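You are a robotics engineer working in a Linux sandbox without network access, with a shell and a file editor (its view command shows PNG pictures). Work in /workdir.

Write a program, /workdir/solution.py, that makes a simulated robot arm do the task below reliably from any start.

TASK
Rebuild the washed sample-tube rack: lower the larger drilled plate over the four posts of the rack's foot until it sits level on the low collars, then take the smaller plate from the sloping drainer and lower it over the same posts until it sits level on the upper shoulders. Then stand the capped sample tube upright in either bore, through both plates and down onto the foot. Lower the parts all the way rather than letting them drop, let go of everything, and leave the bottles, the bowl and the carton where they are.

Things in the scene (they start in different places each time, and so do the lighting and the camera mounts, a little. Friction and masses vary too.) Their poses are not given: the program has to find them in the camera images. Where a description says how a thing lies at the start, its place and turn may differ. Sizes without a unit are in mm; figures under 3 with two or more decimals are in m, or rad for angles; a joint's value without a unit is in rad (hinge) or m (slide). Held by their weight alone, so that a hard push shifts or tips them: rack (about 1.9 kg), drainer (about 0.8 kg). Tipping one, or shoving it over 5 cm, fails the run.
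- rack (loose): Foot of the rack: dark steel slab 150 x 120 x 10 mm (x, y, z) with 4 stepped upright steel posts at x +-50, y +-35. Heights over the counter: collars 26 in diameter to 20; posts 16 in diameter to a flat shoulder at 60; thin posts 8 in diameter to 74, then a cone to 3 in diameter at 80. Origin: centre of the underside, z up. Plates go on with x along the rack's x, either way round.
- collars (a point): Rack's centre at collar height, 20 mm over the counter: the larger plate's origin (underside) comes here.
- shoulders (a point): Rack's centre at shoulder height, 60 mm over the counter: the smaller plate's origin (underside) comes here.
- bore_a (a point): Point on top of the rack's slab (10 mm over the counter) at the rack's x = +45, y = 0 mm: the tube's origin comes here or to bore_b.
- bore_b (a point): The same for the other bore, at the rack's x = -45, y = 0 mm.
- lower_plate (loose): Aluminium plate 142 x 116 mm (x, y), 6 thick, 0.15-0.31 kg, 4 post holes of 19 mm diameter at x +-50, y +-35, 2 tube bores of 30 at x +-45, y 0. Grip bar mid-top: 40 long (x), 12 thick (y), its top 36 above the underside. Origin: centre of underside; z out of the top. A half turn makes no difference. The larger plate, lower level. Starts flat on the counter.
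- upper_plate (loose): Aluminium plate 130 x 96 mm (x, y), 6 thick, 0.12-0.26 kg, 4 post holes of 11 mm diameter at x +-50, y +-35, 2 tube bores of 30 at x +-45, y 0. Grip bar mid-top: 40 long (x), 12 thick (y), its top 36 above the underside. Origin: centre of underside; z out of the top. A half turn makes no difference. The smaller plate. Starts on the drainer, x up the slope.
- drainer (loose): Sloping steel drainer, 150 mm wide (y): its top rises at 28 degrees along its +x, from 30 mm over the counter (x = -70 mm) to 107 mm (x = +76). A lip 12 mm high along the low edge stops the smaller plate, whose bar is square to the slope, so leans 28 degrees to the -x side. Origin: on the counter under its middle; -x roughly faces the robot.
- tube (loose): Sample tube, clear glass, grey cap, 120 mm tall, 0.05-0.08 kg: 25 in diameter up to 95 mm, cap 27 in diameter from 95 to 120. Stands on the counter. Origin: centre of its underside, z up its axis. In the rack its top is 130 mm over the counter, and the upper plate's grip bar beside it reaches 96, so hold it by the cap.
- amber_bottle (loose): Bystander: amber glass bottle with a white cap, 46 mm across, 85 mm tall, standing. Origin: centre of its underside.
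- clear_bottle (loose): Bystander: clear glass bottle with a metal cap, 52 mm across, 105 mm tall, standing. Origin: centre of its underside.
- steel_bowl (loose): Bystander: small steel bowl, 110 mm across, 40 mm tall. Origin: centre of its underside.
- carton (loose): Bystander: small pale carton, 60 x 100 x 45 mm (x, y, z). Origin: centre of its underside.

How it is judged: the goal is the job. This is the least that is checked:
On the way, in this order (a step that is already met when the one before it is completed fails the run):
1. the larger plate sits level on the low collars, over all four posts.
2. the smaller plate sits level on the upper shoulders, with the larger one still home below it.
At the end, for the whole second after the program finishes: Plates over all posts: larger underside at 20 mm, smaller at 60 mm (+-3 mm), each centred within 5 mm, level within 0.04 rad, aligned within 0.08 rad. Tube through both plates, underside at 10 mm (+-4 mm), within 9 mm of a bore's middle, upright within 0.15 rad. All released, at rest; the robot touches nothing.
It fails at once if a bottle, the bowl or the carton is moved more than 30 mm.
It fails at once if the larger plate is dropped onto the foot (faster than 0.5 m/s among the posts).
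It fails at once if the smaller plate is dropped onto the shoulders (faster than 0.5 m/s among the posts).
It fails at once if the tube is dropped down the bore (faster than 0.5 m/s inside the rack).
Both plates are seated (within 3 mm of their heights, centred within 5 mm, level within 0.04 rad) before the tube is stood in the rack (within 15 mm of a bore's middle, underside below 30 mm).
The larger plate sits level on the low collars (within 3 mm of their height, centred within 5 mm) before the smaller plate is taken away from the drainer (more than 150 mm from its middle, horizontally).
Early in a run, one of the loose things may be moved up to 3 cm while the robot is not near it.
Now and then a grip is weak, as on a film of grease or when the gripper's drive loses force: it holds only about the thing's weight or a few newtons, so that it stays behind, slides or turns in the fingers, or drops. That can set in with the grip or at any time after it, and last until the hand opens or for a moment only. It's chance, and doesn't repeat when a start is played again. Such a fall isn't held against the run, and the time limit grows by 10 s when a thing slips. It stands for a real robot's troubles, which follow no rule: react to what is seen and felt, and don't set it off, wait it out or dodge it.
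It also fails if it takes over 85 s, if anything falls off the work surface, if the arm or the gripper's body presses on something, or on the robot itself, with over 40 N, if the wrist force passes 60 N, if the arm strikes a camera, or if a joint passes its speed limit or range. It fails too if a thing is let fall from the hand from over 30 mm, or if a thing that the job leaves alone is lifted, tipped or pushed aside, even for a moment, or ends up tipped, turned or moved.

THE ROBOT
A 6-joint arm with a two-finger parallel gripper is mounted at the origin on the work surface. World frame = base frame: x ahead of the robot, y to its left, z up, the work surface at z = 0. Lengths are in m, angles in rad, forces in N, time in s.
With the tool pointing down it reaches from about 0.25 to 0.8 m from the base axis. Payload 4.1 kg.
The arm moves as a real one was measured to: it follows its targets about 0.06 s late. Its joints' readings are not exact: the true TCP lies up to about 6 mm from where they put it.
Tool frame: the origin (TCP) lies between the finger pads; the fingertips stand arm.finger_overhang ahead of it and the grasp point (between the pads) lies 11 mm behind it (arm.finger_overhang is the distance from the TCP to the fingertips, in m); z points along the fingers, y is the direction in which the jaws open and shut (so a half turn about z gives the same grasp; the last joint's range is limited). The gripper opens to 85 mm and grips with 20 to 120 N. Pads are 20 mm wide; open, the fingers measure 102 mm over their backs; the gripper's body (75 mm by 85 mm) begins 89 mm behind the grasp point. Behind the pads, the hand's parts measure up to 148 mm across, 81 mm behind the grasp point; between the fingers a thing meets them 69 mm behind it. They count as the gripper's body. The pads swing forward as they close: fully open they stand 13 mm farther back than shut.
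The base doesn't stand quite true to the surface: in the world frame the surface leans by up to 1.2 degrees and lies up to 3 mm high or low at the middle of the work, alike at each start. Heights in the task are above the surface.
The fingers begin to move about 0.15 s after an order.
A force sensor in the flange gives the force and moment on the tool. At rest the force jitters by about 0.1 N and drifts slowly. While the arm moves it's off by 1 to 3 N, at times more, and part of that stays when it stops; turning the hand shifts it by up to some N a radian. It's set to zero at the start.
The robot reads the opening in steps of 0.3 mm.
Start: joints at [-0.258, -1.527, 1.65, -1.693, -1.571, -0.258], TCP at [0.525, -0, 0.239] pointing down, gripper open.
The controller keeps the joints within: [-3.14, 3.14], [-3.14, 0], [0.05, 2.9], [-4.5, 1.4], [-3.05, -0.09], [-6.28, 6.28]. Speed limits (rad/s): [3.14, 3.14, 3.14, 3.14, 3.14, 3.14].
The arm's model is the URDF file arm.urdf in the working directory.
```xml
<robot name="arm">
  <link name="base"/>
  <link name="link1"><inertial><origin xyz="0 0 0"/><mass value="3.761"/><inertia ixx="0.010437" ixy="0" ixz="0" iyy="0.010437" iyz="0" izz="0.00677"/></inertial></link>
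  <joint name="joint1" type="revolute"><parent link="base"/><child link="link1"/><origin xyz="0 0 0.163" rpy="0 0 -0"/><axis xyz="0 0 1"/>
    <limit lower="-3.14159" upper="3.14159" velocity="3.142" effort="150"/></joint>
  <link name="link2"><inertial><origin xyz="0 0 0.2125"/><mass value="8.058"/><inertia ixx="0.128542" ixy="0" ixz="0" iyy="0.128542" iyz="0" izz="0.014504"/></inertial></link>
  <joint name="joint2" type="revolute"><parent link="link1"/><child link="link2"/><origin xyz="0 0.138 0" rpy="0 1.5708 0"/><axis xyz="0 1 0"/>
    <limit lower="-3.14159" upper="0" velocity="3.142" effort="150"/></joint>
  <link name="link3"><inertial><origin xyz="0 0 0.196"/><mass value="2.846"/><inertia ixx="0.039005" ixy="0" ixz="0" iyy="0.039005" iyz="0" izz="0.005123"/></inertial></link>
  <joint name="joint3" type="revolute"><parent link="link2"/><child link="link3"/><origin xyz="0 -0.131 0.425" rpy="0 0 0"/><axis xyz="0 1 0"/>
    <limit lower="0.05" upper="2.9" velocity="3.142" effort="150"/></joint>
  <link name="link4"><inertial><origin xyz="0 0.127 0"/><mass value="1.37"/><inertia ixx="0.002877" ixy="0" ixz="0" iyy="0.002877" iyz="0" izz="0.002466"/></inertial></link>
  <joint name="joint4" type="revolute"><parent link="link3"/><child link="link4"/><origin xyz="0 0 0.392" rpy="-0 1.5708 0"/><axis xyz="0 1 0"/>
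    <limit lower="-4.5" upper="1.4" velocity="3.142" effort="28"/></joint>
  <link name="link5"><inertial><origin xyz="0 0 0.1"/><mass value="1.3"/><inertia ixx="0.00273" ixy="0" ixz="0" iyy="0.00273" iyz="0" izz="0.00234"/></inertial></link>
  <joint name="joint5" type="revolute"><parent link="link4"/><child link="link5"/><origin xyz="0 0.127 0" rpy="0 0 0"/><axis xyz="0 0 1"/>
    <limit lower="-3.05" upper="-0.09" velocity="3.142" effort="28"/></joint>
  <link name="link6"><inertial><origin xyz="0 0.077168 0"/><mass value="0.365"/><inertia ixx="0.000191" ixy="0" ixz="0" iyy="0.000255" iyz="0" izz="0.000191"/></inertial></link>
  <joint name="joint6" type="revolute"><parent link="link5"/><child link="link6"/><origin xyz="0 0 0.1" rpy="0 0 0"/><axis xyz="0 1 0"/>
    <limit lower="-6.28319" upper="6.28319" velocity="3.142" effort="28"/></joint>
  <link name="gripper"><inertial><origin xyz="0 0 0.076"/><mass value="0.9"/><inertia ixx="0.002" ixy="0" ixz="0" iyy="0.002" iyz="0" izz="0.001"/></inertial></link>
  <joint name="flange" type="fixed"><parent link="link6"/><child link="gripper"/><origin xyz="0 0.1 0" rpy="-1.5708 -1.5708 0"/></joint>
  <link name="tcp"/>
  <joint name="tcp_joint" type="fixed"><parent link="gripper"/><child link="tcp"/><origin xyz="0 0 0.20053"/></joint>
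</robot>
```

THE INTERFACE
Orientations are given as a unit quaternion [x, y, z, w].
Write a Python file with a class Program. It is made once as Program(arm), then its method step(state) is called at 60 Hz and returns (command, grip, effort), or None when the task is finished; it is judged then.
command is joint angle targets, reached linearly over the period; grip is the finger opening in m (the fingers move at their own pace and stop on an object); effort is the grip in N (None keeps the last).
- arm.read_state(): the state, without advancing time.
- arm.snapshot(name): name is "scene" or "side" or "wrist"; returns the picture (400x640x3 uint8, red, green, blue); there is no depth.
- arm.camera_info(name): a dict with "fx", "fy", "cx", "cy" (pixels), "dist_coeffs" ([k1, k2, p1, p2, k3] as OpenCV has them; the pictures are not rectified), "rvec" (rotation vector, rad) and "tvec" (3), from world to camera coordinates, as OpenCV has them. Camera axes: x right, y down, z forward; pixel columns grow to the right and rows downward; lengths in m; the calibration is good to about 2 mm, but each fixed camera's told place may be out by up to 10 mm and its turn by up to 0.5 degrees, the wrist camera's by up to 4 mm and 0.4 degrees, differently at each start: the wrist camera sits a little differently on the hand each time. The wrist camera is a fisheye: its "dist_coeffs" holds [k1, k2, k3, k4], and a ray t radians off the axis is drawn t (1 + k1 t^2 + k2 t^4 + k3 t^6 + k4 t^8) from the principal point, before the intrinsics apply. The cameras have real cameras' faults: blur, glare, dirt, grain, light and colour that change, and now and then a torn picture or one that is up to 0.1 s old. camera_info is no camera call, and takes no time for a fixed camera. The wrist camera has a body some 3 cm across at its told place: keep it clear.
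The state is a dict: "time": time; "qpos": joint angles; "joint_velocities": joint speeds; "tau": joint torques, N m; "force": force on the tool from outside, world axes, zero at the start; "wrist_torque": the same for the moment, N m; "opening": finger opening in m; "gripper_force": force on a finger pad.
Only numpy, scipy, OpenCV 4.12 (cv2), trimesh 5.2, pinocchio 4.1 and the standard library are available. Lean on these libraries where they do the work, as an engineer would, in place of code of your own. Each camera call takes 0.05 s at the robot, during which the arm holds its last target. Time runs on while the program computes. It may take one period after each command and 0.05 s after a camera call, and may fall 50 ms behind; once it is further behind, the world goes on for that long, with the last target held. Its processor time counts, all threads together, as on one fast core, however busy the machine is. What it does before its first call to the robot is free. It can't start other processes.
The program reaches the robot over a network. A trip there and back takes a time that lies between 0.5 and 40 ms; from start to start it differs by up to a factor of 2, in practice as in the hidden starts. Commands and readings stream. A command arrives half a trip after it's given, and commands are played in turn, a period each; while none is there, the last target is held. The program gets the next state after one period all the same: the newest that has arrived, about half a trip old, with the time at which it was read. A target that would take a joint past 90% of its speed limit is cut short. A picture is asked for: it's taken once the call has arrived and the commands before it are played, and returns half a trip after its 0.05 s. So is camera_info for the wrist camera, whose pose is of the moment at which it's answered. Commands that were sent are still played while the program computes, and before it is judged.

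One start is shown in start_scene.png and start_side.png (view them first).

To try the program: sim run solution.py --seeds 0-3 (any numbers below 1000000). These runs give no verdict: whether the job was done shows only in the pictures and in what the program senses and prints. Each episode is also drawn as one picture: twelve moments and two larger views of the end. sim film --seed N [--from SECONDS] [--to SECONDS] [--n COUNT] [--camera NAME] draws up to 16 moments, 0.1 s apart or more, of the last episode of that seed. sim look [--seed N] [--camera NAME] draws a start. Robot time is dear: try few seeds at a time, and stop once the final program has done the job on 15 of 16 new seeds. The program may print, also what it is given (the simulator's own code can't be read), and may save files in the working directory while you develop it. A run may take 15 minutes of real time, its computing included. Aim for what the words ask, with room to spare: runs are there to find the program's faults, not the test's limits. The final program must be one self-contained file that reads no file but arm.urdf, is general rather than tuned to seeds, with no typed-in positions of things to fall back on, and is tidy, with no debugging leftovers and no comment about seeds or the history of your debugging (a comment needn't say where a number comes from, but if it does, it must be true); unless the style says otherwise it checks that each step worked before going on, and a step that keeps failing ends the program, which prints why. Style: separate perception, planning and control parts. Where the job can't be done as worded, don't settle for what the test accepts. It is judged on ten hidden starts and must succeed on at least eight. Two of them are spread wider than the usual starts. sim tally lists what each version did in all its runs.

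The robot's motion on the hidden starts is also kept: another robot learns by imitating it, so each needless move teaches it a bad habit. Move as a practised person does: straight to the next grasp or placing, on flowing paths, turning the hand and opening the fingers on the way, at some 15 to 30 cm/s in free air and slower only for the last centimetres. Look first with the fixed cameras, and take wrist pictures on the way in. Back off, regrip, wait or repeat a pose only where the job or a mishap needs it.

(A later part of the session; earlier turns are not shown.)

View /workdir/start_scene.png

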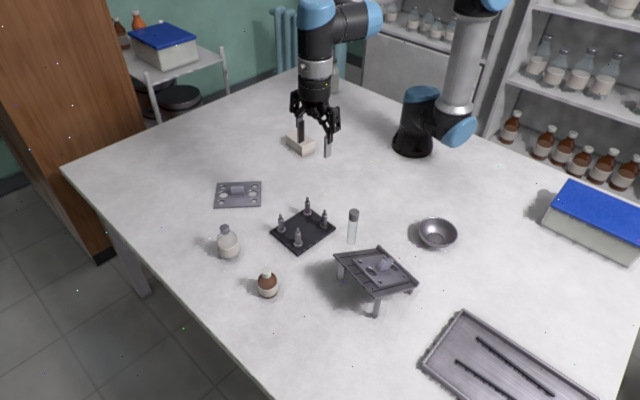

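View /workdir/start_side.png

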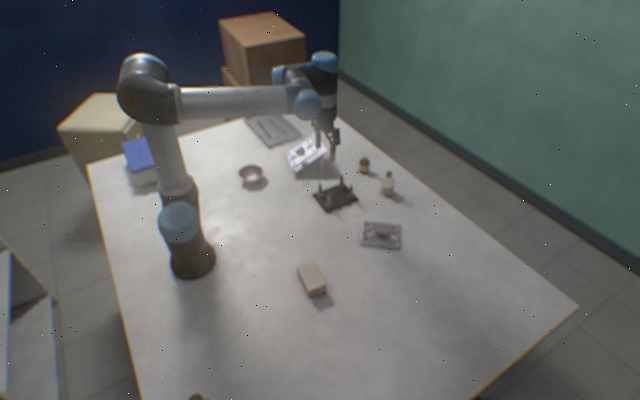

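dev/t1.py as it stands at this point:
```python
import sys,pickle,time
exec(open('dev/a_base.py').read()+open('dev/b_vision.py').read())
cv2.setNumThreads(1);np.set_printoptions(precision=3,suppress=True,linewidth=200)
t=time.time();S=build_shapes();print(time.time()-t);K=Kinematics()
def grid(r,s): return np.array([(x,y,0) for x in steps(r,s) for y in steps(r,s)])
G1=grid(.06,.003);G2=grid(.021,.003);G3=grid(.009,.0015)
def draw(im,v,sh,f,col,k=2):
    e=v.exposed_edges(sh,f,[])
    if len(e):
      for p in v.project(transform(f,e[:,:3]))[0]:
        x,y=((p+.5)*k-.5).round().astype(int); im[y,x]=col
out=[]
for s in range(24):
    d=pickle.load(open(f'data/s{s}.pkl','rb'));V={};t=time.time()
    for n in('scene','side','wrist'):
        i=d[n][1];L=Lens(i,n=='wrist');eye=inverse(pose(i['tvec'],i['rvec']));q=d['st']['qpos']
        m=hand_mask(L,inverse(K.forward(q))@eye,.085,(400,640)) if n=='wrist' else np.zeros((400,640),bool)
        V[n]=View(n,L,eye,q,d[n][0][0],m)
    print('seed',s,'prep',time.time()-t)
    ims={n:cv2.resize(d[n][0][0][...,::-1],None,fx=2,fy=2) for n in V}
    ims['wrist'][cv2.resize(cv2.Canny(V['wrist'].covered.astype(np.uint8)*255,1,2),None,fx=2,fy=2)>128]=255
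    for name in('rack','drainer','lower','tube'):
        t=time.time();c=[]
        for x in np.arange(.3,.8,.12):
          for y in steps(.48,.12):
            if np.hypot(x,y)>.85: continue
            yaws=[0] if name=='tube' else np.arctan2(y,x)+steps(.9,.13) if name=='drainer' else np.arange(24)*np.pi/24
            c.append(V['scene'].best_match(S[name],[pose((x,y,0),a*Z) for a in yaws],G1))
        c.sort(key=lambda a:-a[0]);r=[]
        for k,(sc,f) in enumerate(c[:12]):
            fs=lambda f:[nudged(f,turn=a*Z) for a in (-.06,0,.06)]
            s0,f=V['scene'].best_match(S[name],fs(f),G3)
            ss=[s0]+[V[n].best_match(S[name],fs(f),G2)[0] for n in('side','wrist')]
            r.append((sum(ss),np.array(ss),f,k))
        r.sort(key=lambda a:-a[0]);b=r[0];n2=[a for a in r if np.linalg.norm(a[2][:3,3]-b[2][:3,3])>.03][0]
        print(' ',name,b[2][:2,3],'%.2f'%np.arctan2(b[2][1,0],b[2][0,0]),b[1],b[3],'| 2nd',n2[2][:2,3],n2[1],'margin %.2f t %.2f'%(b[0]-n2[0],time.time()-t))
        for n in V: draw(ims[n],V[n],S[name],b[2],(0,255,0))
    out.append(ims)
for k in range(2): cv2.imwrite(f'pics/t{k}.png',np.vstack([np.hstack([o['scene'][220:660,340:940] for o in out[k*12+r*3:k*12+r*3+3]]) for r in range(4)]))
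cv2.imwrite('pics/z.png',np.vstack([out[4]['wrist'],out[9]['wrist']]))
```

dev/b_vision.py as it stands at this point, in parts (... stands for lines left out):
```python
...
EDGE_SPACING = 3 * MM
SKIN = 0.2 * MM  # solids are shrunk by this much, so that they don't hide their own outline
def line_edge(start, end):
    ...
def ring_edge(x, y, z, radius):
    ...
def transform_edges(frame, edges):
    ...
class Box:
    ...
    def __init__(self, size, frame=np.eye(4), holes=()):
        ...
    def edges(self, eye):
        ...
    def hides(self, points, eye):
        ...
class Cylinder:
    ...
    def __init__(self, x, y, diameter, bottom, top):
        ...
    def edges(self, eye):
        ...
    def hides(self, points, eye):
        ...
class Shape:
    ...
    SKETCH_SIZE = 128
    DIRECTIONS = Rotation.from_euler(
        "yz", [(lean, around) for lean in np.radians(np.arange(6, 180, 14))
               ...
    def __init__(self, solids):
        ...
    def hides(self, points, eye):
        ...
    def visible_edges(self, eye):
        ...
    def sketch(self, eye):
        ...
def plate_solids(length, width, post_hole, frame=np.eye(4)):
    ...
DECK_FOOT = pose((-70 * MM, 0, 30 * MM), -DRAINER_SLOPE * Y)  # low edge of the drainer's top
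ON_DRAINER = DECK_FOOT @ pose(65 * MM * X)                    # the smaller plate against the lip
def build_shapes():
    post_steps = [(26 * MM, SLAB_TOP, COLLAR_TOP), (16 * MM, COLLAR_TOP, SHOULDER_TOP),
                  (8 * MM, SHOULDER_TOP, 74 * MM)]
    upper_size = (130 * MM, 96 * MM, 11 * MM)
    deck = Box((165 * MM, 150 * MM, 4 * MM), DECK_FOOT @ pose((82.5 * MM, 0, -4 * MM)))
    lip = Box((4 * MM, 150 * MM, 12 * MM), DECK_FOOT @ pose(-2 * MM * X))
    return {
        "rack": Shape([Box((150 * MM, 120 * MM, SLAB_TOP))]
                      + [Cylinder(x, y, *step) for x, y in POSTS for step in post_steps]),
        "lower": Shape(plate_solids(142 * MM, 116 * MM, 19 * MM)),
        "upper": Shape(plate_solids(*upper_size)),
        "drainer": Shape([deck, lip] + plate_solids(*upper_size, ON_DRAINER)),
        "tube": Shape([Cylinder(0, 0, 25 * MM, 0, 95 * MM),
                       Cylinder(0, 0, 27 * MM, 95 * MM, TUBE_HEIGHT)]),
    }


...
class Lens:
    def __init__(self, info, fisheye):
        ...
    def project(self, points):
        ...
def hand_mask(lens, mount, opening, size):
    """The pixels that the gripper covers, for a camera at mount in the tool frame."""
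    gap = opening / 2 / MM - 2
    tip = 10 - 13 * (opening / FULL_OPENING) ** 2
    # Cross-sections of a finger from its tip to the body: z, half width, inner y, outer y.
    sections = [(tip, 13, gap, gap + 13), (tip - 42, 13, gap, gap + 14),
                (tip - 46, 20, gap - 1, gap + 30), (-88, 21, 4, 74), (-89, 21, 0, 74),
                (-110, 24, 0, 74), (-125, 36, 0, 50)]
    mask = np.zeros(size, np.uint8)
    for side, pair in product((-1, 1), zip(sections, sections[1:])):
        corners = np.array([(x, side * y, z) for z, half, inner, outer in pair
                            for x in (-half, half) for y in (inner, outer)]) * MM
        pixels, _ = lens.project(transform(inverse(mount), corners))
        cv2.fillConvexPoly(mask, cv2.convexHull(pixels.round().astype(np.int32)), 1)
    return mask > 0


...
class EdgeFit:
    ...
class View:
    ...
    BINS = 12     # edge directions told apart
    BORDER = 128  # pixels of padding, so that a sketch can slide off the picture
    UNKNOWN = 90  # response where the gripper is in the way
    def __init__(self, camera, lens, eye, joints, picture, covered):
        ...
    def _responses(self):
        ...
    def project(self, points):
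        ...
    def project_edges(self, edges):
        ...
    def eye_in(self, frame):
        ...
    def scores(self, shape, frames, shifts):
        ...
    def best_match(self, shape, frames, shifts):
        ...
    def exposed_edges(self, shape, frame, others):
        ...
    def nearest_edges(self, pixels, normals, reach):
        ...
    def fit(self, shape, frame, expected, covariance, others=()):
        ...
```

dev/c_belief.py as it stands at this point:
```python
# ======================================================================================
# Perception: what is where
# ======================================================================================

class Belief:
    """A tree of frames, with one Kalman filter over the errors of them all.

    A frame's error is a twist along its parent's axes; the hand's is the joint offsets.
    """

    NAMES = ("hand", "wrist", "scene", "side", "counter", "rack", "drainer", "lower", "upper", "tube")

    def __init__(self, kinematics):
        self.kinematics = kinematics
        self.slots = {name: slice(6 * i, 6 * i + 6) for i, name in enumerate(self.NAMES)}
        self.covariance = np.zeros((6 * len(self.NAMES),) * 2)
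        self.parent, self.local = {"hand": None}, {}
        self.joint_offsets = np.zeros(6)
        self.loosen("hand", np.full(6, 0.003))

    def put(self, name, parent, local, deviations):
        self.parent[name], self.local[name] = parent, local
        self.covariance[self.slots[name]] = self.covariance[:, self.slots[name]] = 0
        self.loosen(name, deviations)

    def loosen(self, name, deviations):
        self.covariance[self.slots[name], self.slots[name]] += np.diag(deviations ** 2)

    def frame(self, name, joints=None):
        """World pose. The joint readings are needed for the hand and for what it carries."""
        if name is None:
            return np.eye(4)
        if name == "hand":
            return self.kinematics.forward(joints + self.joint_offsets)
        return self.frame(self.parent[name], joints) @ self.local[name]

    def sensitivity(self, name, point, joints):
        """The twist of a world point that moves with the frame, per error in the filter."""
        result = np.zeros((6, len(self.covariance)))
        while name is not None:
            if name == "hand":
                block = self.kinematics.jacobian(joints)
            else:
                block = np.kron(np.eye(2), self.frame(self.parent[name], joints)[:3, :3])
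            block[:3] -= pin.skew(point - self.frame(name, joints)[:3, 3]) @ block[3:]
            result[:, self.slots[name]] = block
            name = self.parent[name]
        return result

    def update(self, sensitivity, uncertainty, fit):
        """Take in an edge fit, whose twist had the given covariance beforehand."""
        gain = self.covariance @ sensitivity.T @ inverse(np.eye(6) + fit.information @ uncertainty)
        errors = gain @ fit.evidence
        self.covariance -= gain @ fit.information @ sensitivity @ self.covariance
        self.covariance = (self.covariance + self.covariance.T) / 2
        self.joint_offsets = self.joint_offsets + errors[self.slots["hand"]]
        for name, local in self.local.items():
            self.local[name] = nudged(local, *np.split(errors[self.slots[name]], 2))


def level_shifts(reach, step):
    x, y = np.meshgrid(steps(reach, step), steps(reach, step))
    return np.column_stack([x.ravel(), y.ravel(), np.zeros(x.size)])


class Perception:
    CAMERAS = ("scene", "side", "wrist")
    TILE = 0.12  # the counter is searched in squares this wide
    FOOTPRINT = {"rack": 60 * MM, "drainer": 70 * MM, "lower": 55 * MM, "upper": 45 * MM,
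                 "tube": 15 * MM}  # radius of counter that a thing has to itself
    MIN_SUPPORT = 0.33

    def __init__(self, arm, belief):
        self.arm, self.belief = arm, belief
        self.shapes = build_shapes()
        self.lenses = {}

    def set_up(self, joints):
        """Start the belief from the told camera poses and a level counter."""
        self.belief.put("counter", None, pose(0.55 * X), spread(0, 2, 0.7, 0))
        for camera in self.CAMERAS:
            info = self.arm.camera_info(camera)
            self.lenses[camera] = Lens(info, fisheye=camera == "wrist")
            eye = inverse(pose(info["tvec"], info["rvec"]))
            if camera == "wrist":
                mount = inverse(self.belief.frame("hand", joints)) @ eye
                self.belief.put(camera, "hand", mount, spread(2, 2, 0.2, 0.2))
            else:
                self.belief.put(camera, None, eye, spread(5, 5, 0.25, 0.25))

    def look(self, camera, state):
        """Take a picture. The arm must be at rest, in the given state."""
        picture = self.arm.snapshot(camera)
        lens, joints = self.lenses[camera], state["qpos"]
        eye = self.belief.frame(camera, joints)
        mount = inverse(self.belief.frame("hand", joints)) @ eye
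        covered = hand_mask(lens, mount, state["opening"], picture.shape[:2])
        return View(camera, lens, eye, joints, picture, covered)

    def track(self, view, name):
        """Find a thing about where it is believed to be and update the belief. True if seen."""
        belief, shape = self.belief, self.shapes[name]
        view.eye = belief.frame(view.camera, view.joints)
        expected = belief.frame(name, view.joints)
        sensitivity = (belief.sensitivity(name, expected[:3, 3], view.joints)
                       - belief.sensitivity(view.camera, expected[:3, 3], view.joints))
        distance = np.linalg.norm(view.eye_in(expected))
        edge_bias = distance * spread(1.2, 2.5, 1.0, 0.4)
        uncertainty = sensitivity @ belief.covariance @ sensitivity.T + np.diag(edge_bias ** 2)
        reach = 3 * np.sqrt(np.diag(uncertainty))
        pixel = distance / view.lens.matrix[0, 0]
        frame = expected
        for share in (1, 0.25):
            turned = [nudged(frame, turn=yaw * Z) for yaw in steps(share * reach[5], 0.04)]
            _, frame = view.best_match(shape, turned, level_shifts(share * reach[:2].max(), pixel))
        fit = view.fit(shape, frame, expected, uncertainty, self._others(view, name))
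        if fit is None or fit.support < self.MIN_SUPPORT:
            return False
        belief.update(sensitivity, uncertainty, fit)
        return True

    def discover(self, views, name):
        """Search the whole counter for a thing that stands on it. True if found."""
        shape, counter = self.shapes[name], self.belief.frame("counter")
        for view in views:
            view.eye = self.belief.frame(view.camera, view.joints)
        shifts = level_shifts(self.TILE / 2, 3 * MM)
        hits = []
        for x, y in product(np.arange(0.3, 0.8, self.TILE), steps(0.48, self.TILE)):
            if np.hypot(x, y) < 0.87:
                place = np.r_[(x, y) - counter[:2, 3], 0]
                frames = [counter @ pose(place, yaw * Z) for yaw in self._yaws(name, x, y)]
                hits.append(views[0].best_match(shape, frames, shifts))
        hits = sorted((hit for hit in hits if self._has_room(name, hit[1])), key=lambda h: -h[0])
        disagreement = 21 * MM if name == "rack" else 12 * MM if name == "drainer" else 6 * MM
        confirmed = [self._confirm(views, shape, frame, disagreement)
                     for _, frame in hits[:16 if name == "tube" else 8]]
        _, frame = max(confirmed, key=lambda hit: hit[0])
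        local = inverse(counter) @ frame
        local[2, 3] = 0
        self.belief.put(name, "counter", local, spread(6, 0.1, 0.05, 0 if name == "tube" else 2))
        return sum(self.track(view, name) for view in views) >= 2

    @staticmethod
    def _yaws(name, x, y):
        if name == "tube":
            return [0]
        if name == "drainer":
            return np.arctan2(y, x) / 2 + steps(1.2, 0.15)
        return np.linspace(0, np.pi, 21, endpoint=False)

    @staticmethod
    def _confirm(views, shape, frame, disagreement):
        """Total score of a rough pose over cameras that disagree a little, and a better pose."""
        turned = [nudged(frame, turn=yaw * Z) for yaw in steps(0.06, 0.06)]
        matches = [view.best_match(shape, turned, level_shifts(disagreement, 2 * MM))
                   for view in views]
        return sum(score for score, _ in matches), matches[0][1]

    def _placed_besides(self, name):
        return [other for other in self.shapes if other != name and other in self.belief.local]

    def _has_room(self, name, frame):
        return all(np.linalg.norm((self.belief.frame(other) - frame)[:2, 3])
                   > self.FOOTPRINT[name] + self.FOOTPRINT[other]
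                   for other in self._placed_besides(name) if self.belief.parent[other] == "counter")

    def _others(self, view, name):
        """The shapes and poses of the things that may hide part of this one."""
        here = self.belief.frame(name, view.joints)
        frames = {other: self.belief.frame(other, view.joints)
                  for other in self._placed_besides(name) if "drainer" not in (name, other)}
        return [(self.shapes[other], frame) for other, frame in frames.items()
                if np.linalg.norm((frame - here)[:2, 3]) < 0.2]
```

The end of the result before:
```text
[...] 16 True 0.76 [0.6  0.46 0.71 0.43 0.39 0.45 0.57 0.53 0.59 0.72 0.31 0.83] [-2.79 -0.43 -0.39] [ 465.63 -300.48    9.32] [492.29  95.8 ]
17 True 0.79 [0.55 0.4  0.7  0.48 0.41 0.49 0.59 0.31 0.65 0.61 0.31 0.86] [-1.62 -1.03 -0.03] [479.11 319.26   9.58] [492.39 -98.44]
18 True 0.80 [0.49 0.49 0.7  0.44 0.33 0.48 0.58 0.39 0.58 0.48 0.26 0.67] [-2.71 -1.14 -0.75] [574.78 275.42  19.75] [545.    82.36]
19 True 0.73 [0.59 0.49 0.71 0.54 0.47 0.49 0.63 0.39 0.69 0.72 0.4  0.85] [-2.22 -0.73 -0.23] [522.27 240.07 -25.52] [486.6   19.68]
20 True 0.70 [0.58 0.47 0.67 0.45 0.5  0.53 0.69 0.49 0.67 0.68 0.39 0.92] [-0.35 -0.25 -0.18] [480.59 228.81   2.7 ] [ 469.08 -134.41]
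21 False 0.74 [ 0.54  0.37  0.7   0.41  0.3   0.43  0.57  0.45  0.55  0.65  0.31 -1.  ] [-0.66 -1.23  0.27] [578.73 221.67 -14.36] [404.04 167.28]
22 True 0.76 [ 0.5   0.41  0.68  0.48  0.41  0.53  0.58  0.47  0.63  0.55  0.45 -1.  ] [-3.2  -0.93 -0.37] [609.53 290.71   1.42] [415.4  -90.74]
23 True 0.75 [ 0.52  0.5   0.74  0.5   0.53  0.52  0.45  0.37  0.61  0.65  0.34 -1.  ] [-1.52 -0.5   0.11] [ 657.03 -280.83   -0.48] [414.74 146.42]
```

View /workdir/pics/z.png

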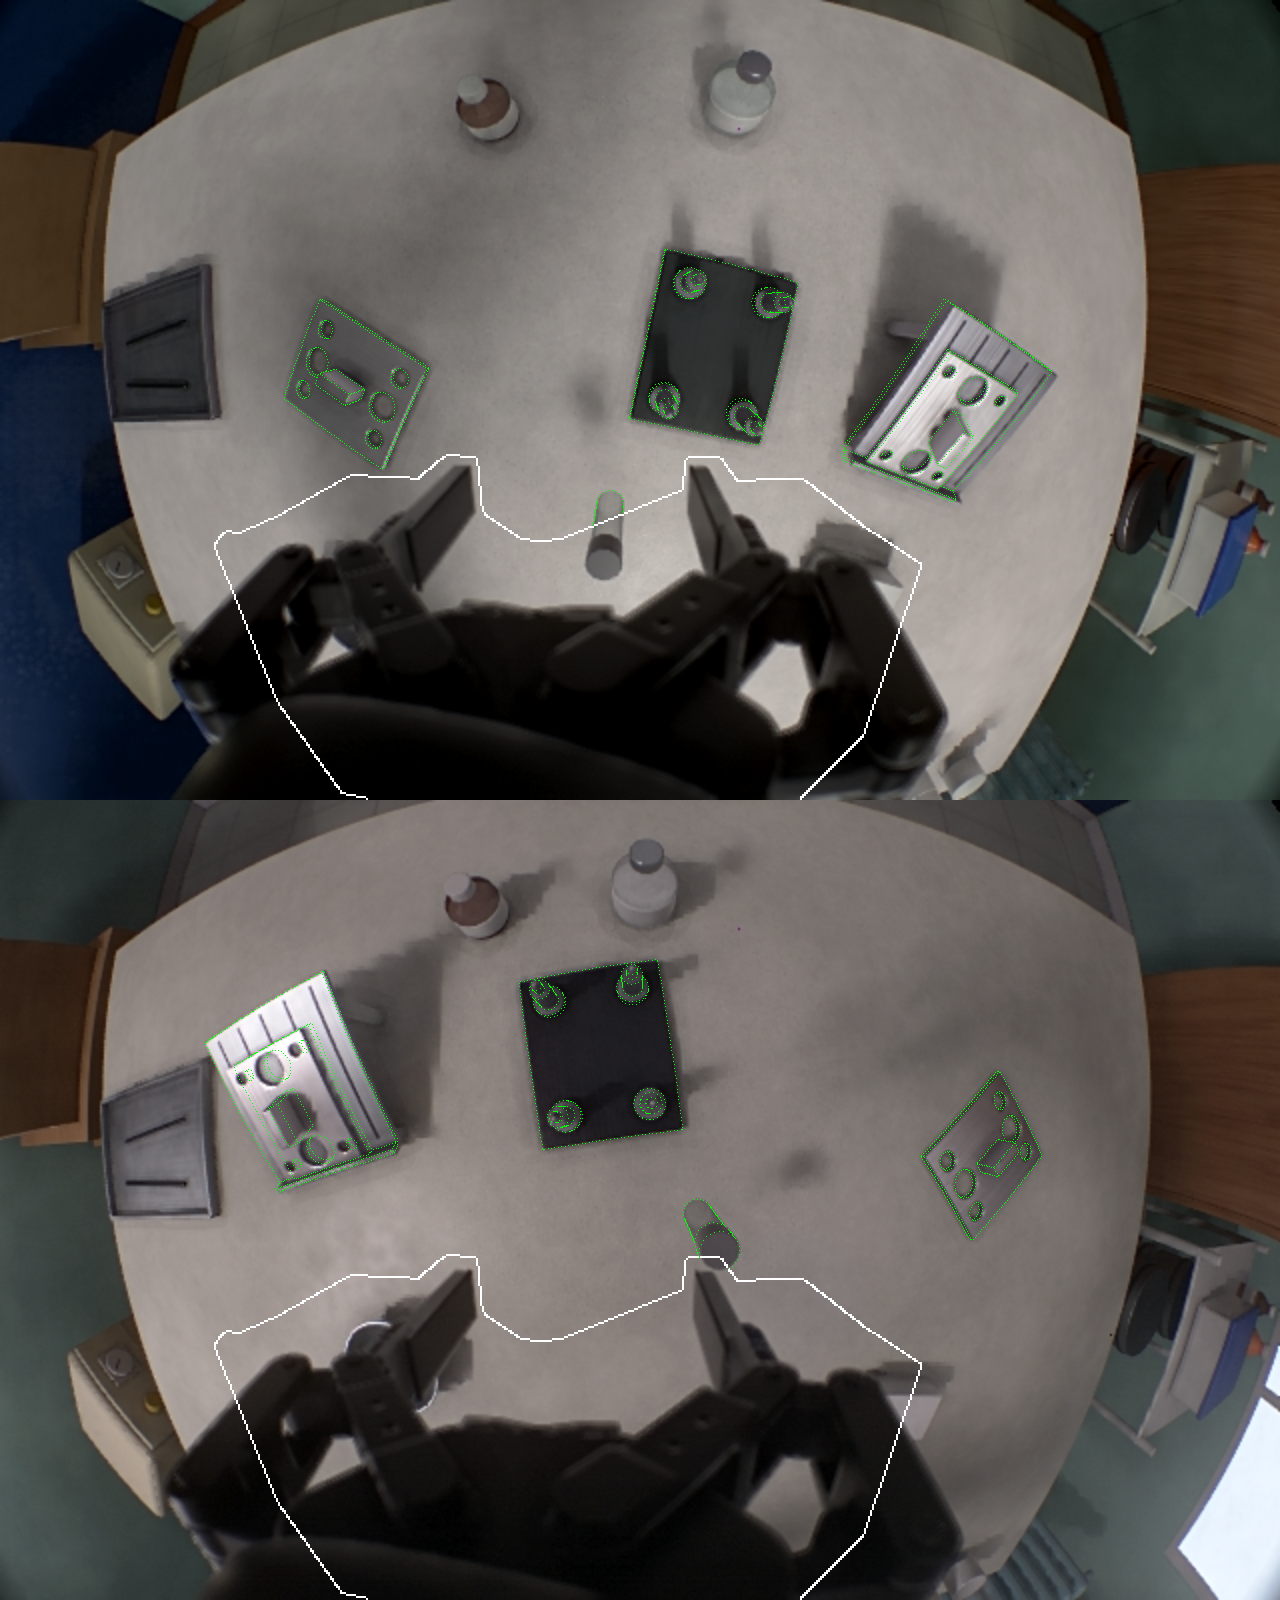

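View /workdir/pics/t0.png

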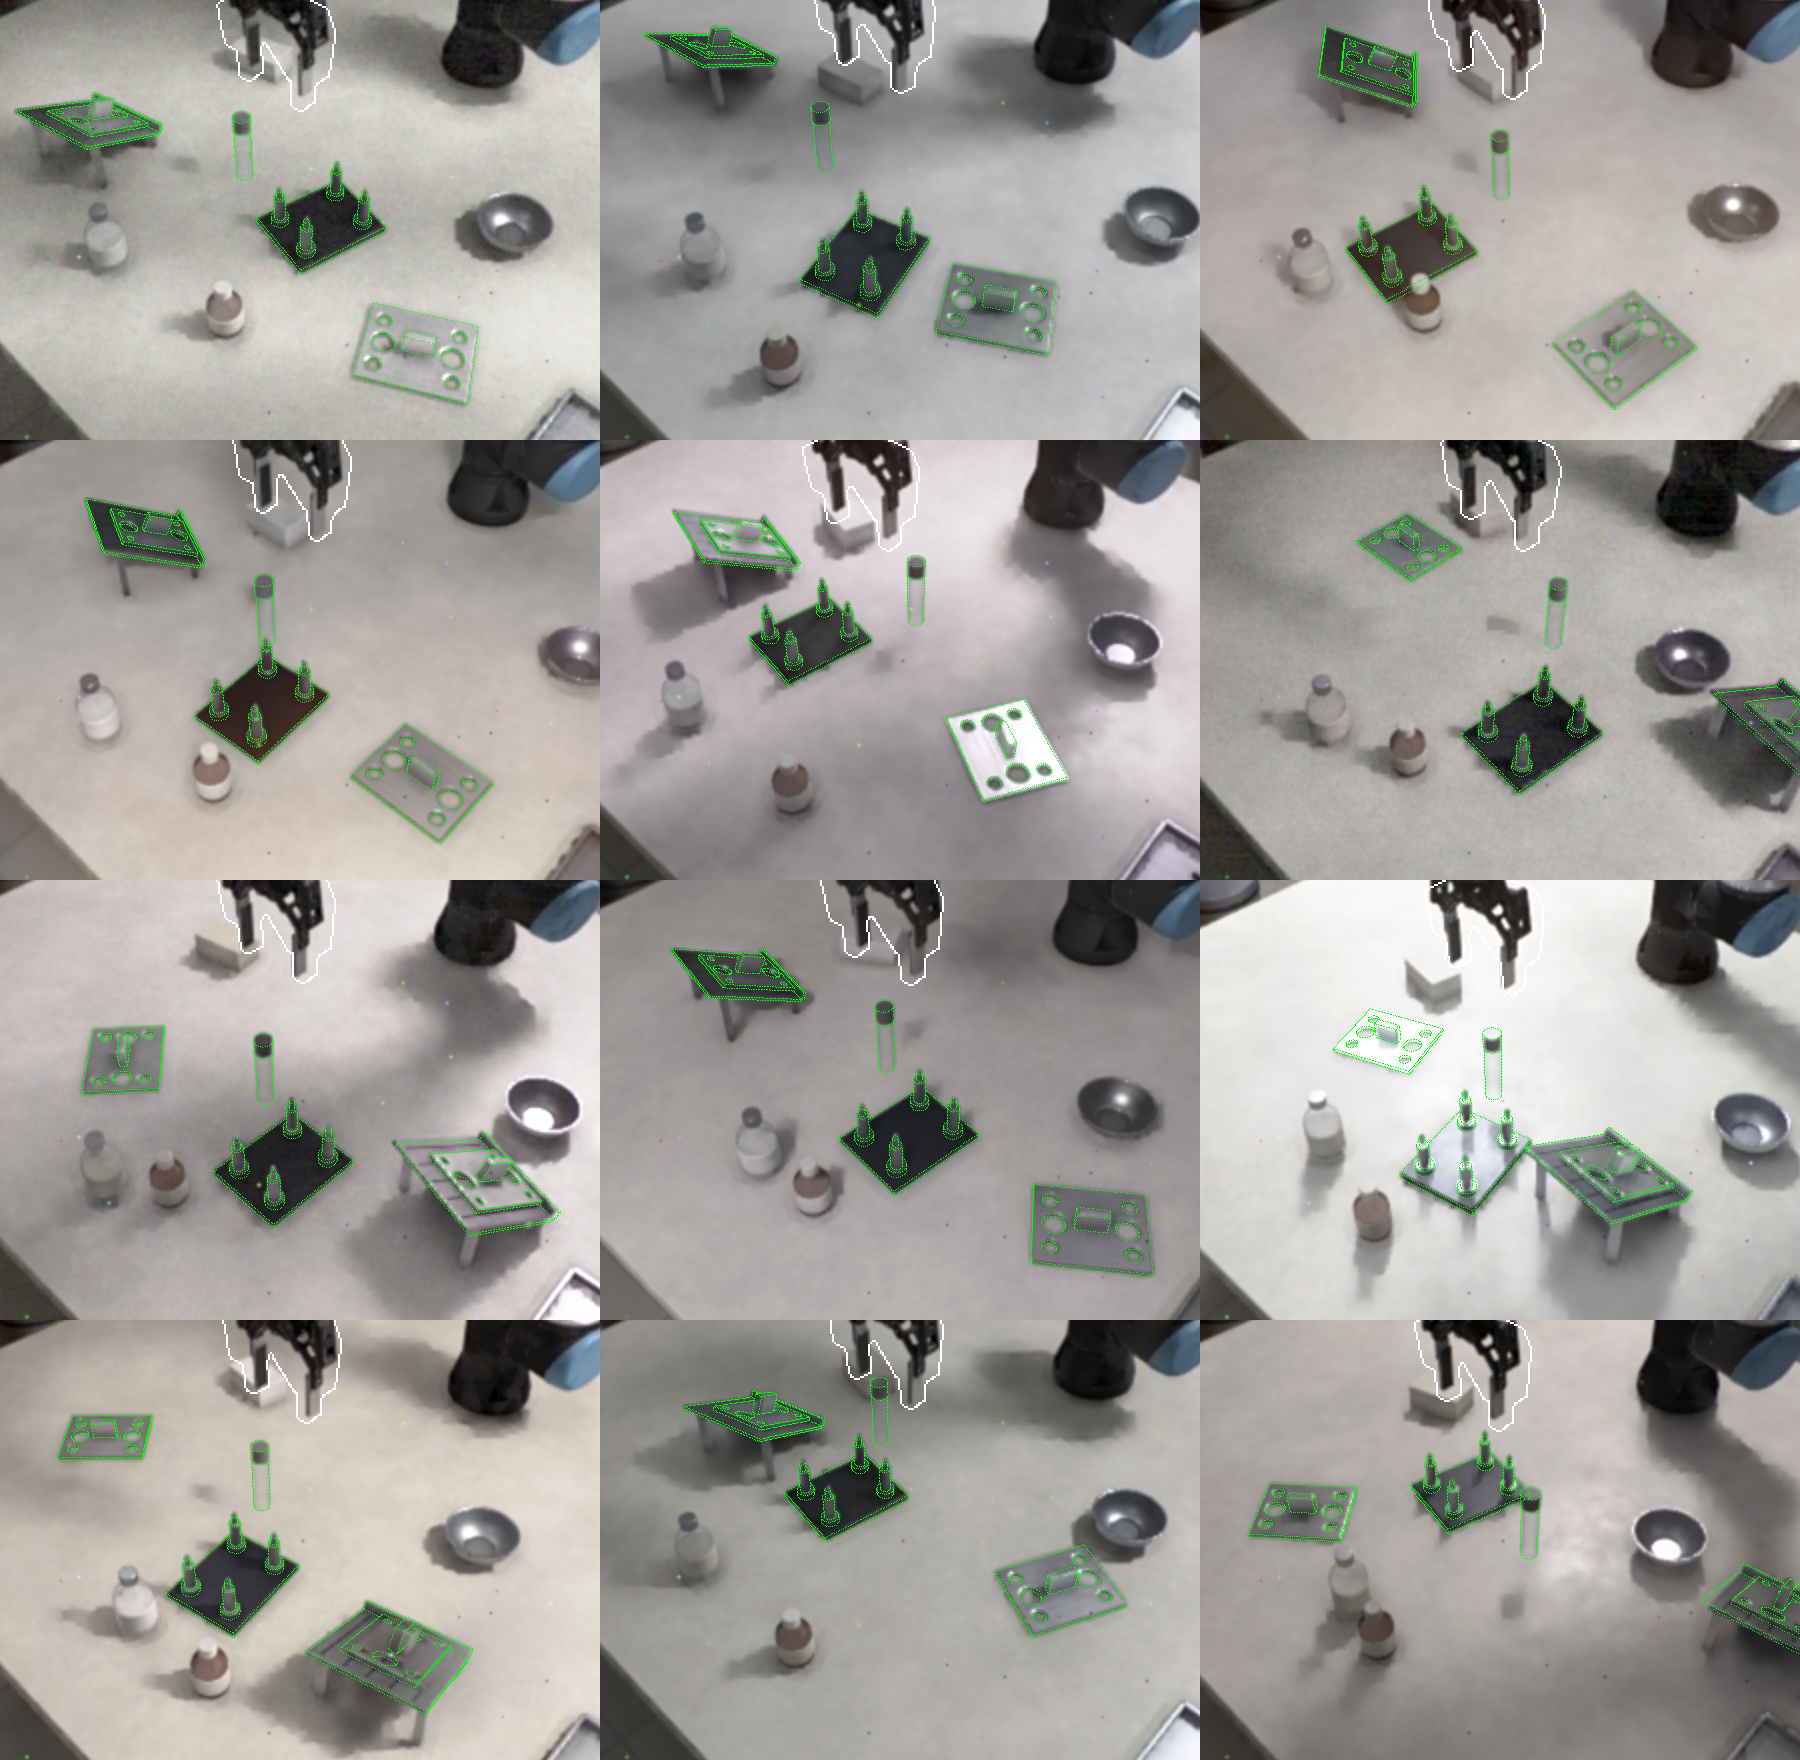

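```bash
cd /workdir; python3 - <<'E'
p='dev/b_vision.py';s=open(p).read()
a=s.index("    sections = [(tip");b=s.index("    mask = np.zeros")
s=s[:a]+'''    sections = [(tip, 13, gap, gap + 11), (tip - 60, 12, gap, gap + 13),
                (tip - 66, 12, gap - 2, gap + 28), (-85, 12, 0.7 * gap, gap + 45),
                (-100, 16, 0, gap + 50), (-135, 40, 0, 50), (-160, 40, 0, 50)]
'''+s[b:]
s=s.replace('''        "drainer": Shape([deck, lip] + plate_solids(*upper_size, ON_DRAINER)),''','''        "drainer": Shape([deck, lip]),
        "loaded drainer": Shape([deck, lip] + plate_solids(*upper_size, ON_DRAINER)),''')
open(p,'w').write(s)
p='dev/c_belief.py';s=open(p).read()
s=s.replace('''        shape, counter = self.shapes[name], self.belief.frame("counter")
''','''        shape = self.shapes["loaded drainer" if name == "drainer" else name]
        counter = self.belief.frame("counter")
''')
s=s.replace('''        return sum(self.track(view, name) for view in views) >= 2
''','''        if name == "drainer":
            self.belief.put("upper", name, ON_DRAINER, spread(5, 2, 0.5, 2))
        return sum(self.track(view, name) for view in views) >= 1
''')
s=s.replace('''self.belief.frame(other, view.joints)
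                  for other in self._placed_besides(name) if "drainer" not in (name, other)}''','''self.belief.frame(other, view.joints)
                  for other in self._placed_besides(name)
                  if other != self.belief.parent[name] or other == "rack"}''')
open(p,'w').write(s)
E
cat > dev/d_plan.py <<'E'
# ======================================================================================
# Planning
# ======================================================================================

FREE_SPEED = 0.30
TURN_SPEED = 1.5
ACCELERATION = 0.9
CLEAR_HEIGHT = 145 * MM  # over the tallest thing on the counter
FLIP = pose(turn=np.pi * X)
HALF_TURN = pose(turn=np.pi * Z)
GRASP_HEIGHT = {"lower": 21 * MM, "upper": 21 * MM, "tube": 104 * MM}  # TCP over the underside


def rounded(corners, radius):
    """Closely and evenly spaced points on a polyline whose corners are rounded off."""
    corners = np.array(corners)
    lengths = np.linalg.norm(np.diff(corners, axis=0), axis=1)
    room = lengths.copy()
    room[1:-1] /= 2
    t = np.linspace(0, 1, 40)[:, None]
    points = [corners[:1]]
    for i in range(1, len(corners) - 1):
        back = unit(corners[i - 1] - corners[i]) * min(radius, room[i - 1])
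        ahead = unit(corners[i + 1] - corners[i]) * min(radius, room[i])
        points.append(corners[i] + (1 - t) ** 2 * back + t ** 2 * ahead)
    points = np.vstack(points + [corners[-1:]])
    run = np.r_[0, np.cumsum(np.linalg.norm(np.diff(points, axis=0), axis=1))]
    return resample(points, run, np.linspace(0, run[-1], 30 + round(run[-1] / (0.5 * MM))))


def resample(values, known, wanted):
    return np.column_stack([np.interp(wanted, known, column) for column in values.T])


def tool_path(start, end, via=(), speed=lambda points: FREE_SPEED, steady=(0, 0), radius=0.07):
    """Tool poses, one a period, from rest to rest.

    speed gives the limit at points of the path. steady gives the lengths at the path's two ends
    over which the hand doesn't turn.
    """
    points = rounded([start[:3, 3], *via, end[:3, 3]], radius)
    run = np.arange(len(points)) * max(np.linalg.norm(points[1] - points[0]), 1e-6)
    first, last = np.minimum(steady, 0.4 * run[-1])
    share = np.clip((run - first) / (run[-1] - first - last), 0, 1)
    share = share ** 2 * (3 - 2 * share)
    angle = np.linalg.norm(twist_between(start, end)[3:])
    strides = np.maximum(np.diff(run), np.diff(share) * angle * FREE_SPEED / TURN_SPEED)
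    budget = 2 * ACCELERATION * np.r_[0, np.cumsum(strides)]
    squared = np.broadcast_to(speed(points), len(points)) ** 2
    squared[[0, -1]] = 0
    squared = np.minimum.accumulate(squared - budget) + budget
    squared = np.minimum.accumulate((squared + budget)[::-1])[::-1] - budget
    speeds = np.sqrt(np.maximum(squared, 0))
    times = np.r_[0, np.cumsum(2 * strides / (speeds[1:] + speeds[:-1]))]
    ticks = np.arange(-2 * PERIOD, times[-1] + 4 * PERIOD, PERIOD)
    samples = uniform_filter1d(resample(np.column_stack([points, share]), times, ticks),
                               7, axis=0, mode="nearest")
    turning = Slerp([0, 1], Rotation.from_matrix([start[:3, :3], end[:3, :3]]))
    path = np.tile(np.eye(4), (len(samples), 1, 1))
    path[:, :3, :3] = turning(np.clip(samples[:, 3], 0, 1)).as_matrix()
    path[:, :3, 3] = samples[:, :3]
    return path


def easing(*zones):
    """A speed limit made of (frame, distances from it, speeds at those distances) zones."""
    def speed(points):
        return np.min([np.interp(np.linalg.norm(points - frame[:3, 3], axis=1), distances, speeds)
                       for frame, distances, speeds in zones], axis=0)
    return speed


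def gently_near(frame):
    return frame, (5 * MM, 50 * MM), (0.07, FREE_SPEED)


def backed_off(tool, distance):
    return tool @ pose(-distance * Z)


def hop(start, end, height):
    """Back out along the tool's axis up to a height, and swing over to the end pose."""
    rise = max((height - start[2, 3]) / -start[2, 2], 0)
    via = [backed_off(start, rise)[:3, 3]] if rise > 5 * MM else []
    return tool_path(start, end, via, easing(gently_near(start)), steady=(0.85 * rise, 0))


def facing(tools, direction):
    """Of some tool poses, the one whose camera side points most nearly in a direction."""
    return max(tools, key=lambda tool: tool[:3, 0] @ direction)


E
cat > dev/e_control.py <<'E'
# ======================================================================================
# Control
# ======================================================================================

class GiveUp(Exception):
    """The job can't go on, for the reason given."""


class Controller:
    """Motion primitives: generators that yield one robot command a period."""

    TOUCH_FORCE = 7.0

    def __init__(self, kinematics, belief, state):
        self.kinematics, self.belief, self.state = kinematics, belief, state
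        self.target = np.array(state["qpos"])
        self.grip, self.effort = FULL_OPENING, 50.0

    @property
    def commanded(self):
        return self.belief.frame("hand", self.target)

    @property
    def measured(self):
        return self.belief.frame("hand", self.state["qpos"])

    def command(self):
        return self.target, self.grip, self.effort

    def hold(self, seconds):
        for _ in range(round(seconds / PERIOD)):
            yield self.command()

    def follow(self, path, stop=lambda: False):
        """Stream a path to the arm. False if it was cut short because stop() came true."""
        offsets = self.belief.joint_offsets
        for tool in path:
            if stop():
                return False
            joints = self.kinematics.solve(tool, self.target + offsets)
            if joints is None:
                raise GiveUp("the path leaves the arm's reach")
            self.target = joints - offsets
            yield self.command()
        return True

    def feel_along(self, path):
        """Follow a path until the tool is pushed back. True if it was."""
        rest = self.state["force"]
        arrived = yield from self.follow(
            path, lambda: (self.state["force"] - rest)[2] > self.TOUCH_FORCE)
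        if not arrived:
            self.target = np.array(self.state["qpos"])
        return not arrived

    def move_fingers(self, opening):
        """Order an opening, and wait until the fingers have reached it or stopped on something."""
        self.grip = opening
        seen = []
        while len(seen) * PERIOD < 1.5 and abs(self.state["opening"] - opening) > 1.5 * MM:
            yield self.command()
            seen.append(self.state["opening"])
            if len(seen) * PERIOD > 0.35 and np.ptp(seen[-6:]) < 0.4 * MM:
                break


E
cat > dev/f_job.py <<'E'
class Job:
    def __init__(s, P, C): s.P, s.C, s.B = P, C, P.belief
    def run(s):
        P,C,B=s.P,s.C,s.B
        P.set_up(C.state["qpos"])
        V=[P.look(c,C.state) for c in P.CAMERAS]
        for n in ("rack","drainer","lower","tube"): assert P.discover(V,n)
        for n in ("lower","upper","tube"):
            rack=B.frame("rack"); out=unit(rack[:3,3]); rx=facing([rack,rack@HALF_TURN],out)[:3,0]
            def grasp():
                f=B.frame(n)
                if n=="tube":
                    l=f[:3,:3].T@rx; f=f@pose(turn=np.arctan2(l[1],l[0])*Z)
                g=f@pose(GRASP_HEIGHT[n]*Z)@FLIP
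                return g,g@HALF_TURN
            g=facing(grasp(),rx+X)
            hover=backed_off(g,{"lower":.11,"upper":.09,"tube":.06}[n])
            C.grip=.055
            yield from C.follow(hop(C.commanded,hover,.16))
            yield from C.hold(.15)
            v=P.look("wrist",C.state)
            B.loosen("drainer" if n=="upper" else n,spread(11,.3,.1,0 if n=="tube" else 4))
            assert P.track(v,n)
            g=facing(grasp(),g[:3,0])
            yield from C.follow(tool_path(C.commanded,g,[backed_off(g,.045)[:3,3]],easing(gently_near(g)),(0,.03),.02))
            yield from C.move_fingers(0)
            B.put(n,"hand",inverse(g)@B.frame(n),spread(2,2,2,0 if n=="tube" else 1))
            rack=facing([rack,rack@HALF_TURN],out)
            def seat():
                r=B.frame("rack"); r=facing([r,r@HALF_TURN],out)
                if n=="tube":
                    h=B.local[n]; 
                    t=r@pose((-BORE_X,0,SLAB_TOP))
                    l=inverse(h)[:3,0]
                    return t@pose(turn=-np.arctan2(l[1],l[0])*Z)@inverse(h)
                t=r@pose({"lower":COLLAR_TOP,"upper":SHOULDER_TOP}[n]*Z)
                return facing([t@inverse(B.local[n]),t@HALF_TURN@inverse(B.local[n])],out)
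            t=seat(); up={"lower":.12,"upper":.08,"tube":.105}[n]
            view=nudged(t,up*Z+(0.05*unit((g-t)[:3,3]*(1,1,0))-0.035*rx)*(n!="tube"))
            yield from C.follow(hop(C.commanded,view,view[2,3]+(.03 if n=="upper" else 0.005)))
            yield from C.hold(.15)
            v=P.look("wrist",C.state)
            B.loosen("rack",spread(11,.3,.1,4))
            assert P.track(v,n)
            assert P.track(v,{"lower":"rack","upper":"lower","tube":"upper"}[n])
            if n!="lower": P.track(v,"rack")
            t=seat(); nz=B.frame("rack")[:3,2]
            prof={"lower":((3,15,30,37,43,55,100),(.015,.07,.06,.02,.02,.07,.3)),"upper":((3,10,22,60),(.015,.03,.03,.3)),"tube":((3,18,30,52,59,90),(.015,.03,.07,.03,.03,.3))}[n]
            hit=yield from C.feel_along(tool_path(C.commanded,nudged(t,-.005*nz),[t[:3,3]+up*nz*(.8 if n=="tube" else 1)],easing((t,np.array(prof[0])*MM,prof[1])),(0,.06),.05))
            print("hit",hit,(inverse(t)@C.measured)[:3,3]*1e3,C.state["time"])
            yield from C.hold(.2)
            P.look("wrist",C.state)
            yield from C.move_fingers(C.state["opening"]+.012)
            l=inverse(B.frame("rack"))@t@B.local[n]
            B.put(n,"rack",l,spread(.8,.2,.1,.6))
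        yield from C.follow(tool_path(C.commanded,backed_off(C.commanded,.07)))
        yield from C.hold(.15)
        V=[P.look(c,C.state) for c in P.CAMERAS]

class Program:
    def __init__(self, arm):
        cv2.setNumThreads(1)
        self.kinematics = Kinematics()
        self.perception = Perception(arm, Belief(self.kinematics))
        self.controller = self.commands = None

    def step(self, state):
        if self.controller is None:
            self.controller = Controller(self.kinematics, self.perception.belief, state)
            self.commands = Job(self.perception, self.controller).run()
        self.controller.state = state
        return next(self.commands, None)
E
cat > dev/z_log.py <<'E'

# ---- development logging (not part of the solution)
import pickle, copy, traceback, hashlib
np.set_printoptions(precision=2, suppress=True, linewidth=200)
LOG={'st':[],'looks':[],'tracks':[]}
def show(T): return np.r_[T[:3,3]*1e3,np.degrees(Rotation.from_matrix(T[:3,:3]).as_euler('xyz'))].round(1)
def snap(B): return dict(parent=dict(B.parent),local=dict(B.local),covariance=B.covariance.copy(),joint_offsets=B.joint_offsets)
class Spy:
    def __init__(s,a): s.a=a; s.finger_overhang=a.finger_overhang
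    def read_state(s): return s.a.read_state()
    def camera_info(s,n): i=s.a.camera_info(n); LOG.setdefault('info',{})[n]=i; return i
    def snapshot(s,n): s.last=s.a.snapshot(n); return s.last
_look=Perception.look
def look(s,c,st,*a,**k):
    v=_look(s,c,st,*a,**k); v.id=len(LOG['looks']); LOG['looks'].append((c,st,s.arm.last,snap(s.belief))); return v
Perception.look=look
_fit=View.fit; LAST=[None]
def fit(*a,**k): LAST[0]=_fit(*a,**k); return LAST[0]
View.fit=fit
_track=Perception.track
def track(s,v,n,*a,**k):
    b=snap(s.belief); f0=s.belief.frame(n,v.joints); r=_track(s,v,n,*a,**k)
    LOG['tracks'].append((v.id,n,b,snap(s.belief),r,LAST[0].support if LAST[0] else -1))
    if v.id>2:
        d=twist_between(f0,s.belief.frame(n,v.joints))
        print('%.1f'%LOG['looks'][v.id][1]['time'],v.id,v.camera,n,r,'%.2f'%LOG['tracks'][-1][5],'d',(d[:3]*1e3).round(1),np.degrees(d[3:]).round(1))
    return r
Perception.track=track
_P=Program
class Program(_P):
    def __init__(s,arm): super().__init__(Spy(arm))
    def step(s,st):
        try: r=super().step(st)
        except Exception: print(traceback.format_exc()); r=None
        LOG['st'].append((st,r))
        if r is None:
            h=hashlib.md5(np.array(LOG['info']['scene']['tvec']).tobytes()).hexdigest()[:6]
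            LOG['end']=snap(s.perception.belief)
            pickle.dump(LOG,open(f'/workdir/data/run_{h}.pkl','wb')); print('ID',h)
        return r
E
cat > dev/go.sh <<'E'
#!/bin/bash
# go.sh seeds tag [extra file]
cd /workdir; cat dev/[a-f]_*.py > solution.py; cat solution.py dev/z_log.py $3 > dev/logged.py
sim run dev/logged.py --seeds $1 > data/last.log; cat data/last.log; cat data/last.log >> data/all.log
python3 - <<P
import re,os
for blk in re.split(r'(?m)^seed ',open('data/last.log').read())[1:]:
    m=re.search(r'ID (\w+)',blk)
    if m: os.rename(f'data/run_{m[1]}.pkl','data/$2'+blk.split(':')[0]+'.pkl')
P
E
chmod +x dev/go.sh; time dev/go.sh 0-1 A
```

```text
seed 0: ran (25.42 s, 0.53 s of it while the program computed)
  peaks (forces smoothed over 0.04 s; joint_speed as a share of its limit): {'wrist_N': 8.21, 'joint_speed': 0.63}
  printed:
    2.5 3 wrist lower True 0.69 d [ 2.3  2.2 -0.9] [-0.2  0.1  0. ]
    5.8 4 wrist lower True 0.66 d [ 0.8 -0.7  0.3] [ 1.2 -0.5 -0.1]
    5.8 4 wrist rack True 0.69 d [ 0.1  1.  -0.6] [ 0.1 -0.1 -0. ]
    hit True [ 0.07  0.04 -1.77] 8.0417
    10.8 6 wrist upper True 0.72 d [-0.9  1.7  2. ] [0.4 0.2 0.4]
    14.4 7 wrist upper True 0.57 d [-0.1 -0.6 -0.8] [ 1.2 -0.6 -0.1]
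    14.4 7 wrist lower True 0.79 d [0.2 1.4 0. ] [-0.  0. -0.]
    14.4 7 wrist rack True 0.51 d [-2.1  2.  -0.1] [ 0.  -0.   0.2]
    hit True [  0.53   0.88 -16.36] 15.4667
    17.3 9 wrist tube True 0.86 d [ 0.6  1.5 -0.1] [ 0. -0.  0.]
    20.1 10 wrist tube True 0.85 d [-0.1  0.  -0.2] [ 0.1 -0.1  0. ]
    20.1 10 wrist upper True 0.62 d [ 0.9 -0.6  0.2] [-0.   0.1  0.2]
    20.1 10 wrist rack True 0.58 d [-1.2 -0.8  0. ] [ 0.  -0.   0.1]
    hit True [-0.04  0.    0.71] 22.625
    ID 9248d9
seed 1: ran (27.35 s, 0.53 s of it while the program computed)
  peaks (forces smoothed over 0.04 s; joint_speed as a share of its limit): {'wrist_N': 10.06, 'joint_speed': 0.62}
  printed:
    2.3 3 wrist lower True 0.60 d [ 1.6  0.1 -0.5] [-0.1 -0.1 -0.5]
    5.8 4 wrist lower True 0.70 d [ 0.5  2.  -1.2] [ 0.8 -0.2 -0.1]
    5.8 4 wrist rack True 0.70 d [-1.3 -0.5 -0.4] [ 0.   0.1 -0.2]
    hit True [ 0.1   0.03 -0.27] 8.2083
    11.5 6 wrist upper True 0.72 d [-0.2 -8.1  2.6] [0.2 0.5 0.3]
    15.4 7 wrist upper True 0.60 d [-0.8  0.7 -1.3] [1.5 0.5 0.1]
    15.4 7 wrist lower True 0.69 d [ 0.4  0.6 -0.1] [-0.  -0.   0.2]
    15.4 7 wrist rack True 0.47 d [-0.9  1.5 -0.2] [0.1 0.1 0.1]
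    hit True [ 0.04  0.71 -1.8 ] 17.1667
    19.2 9 wrist tube True 0.84 d [-0.2 -0.7 -0.2] [ 0. -0.  0.]
    22.0 10 wrist tube True 0.80 d [-0.1  0.3  0.1] [-0.4 -0.5  0. ]
    22.0 10 wrist upper True 0.62 d [ 0.5 -0.1  0.3] [-0.  -0.1  0.1]
    22.0 10 wrist rack True 0.53 d [-0.4 -0.3  0. ] [0.  0.  0.7]
    hit True [-0.01 -0.01  0.05] 24.5167
    ID b66bb1
seed 0 drawn, picture: /workdir/pics/film_26_0.png
seed 1 drawn, picture: /workdir/pics/film_26_1.png
2 run

real	1m10.378s
user	0m0.092s
sys	0m0.023s
```

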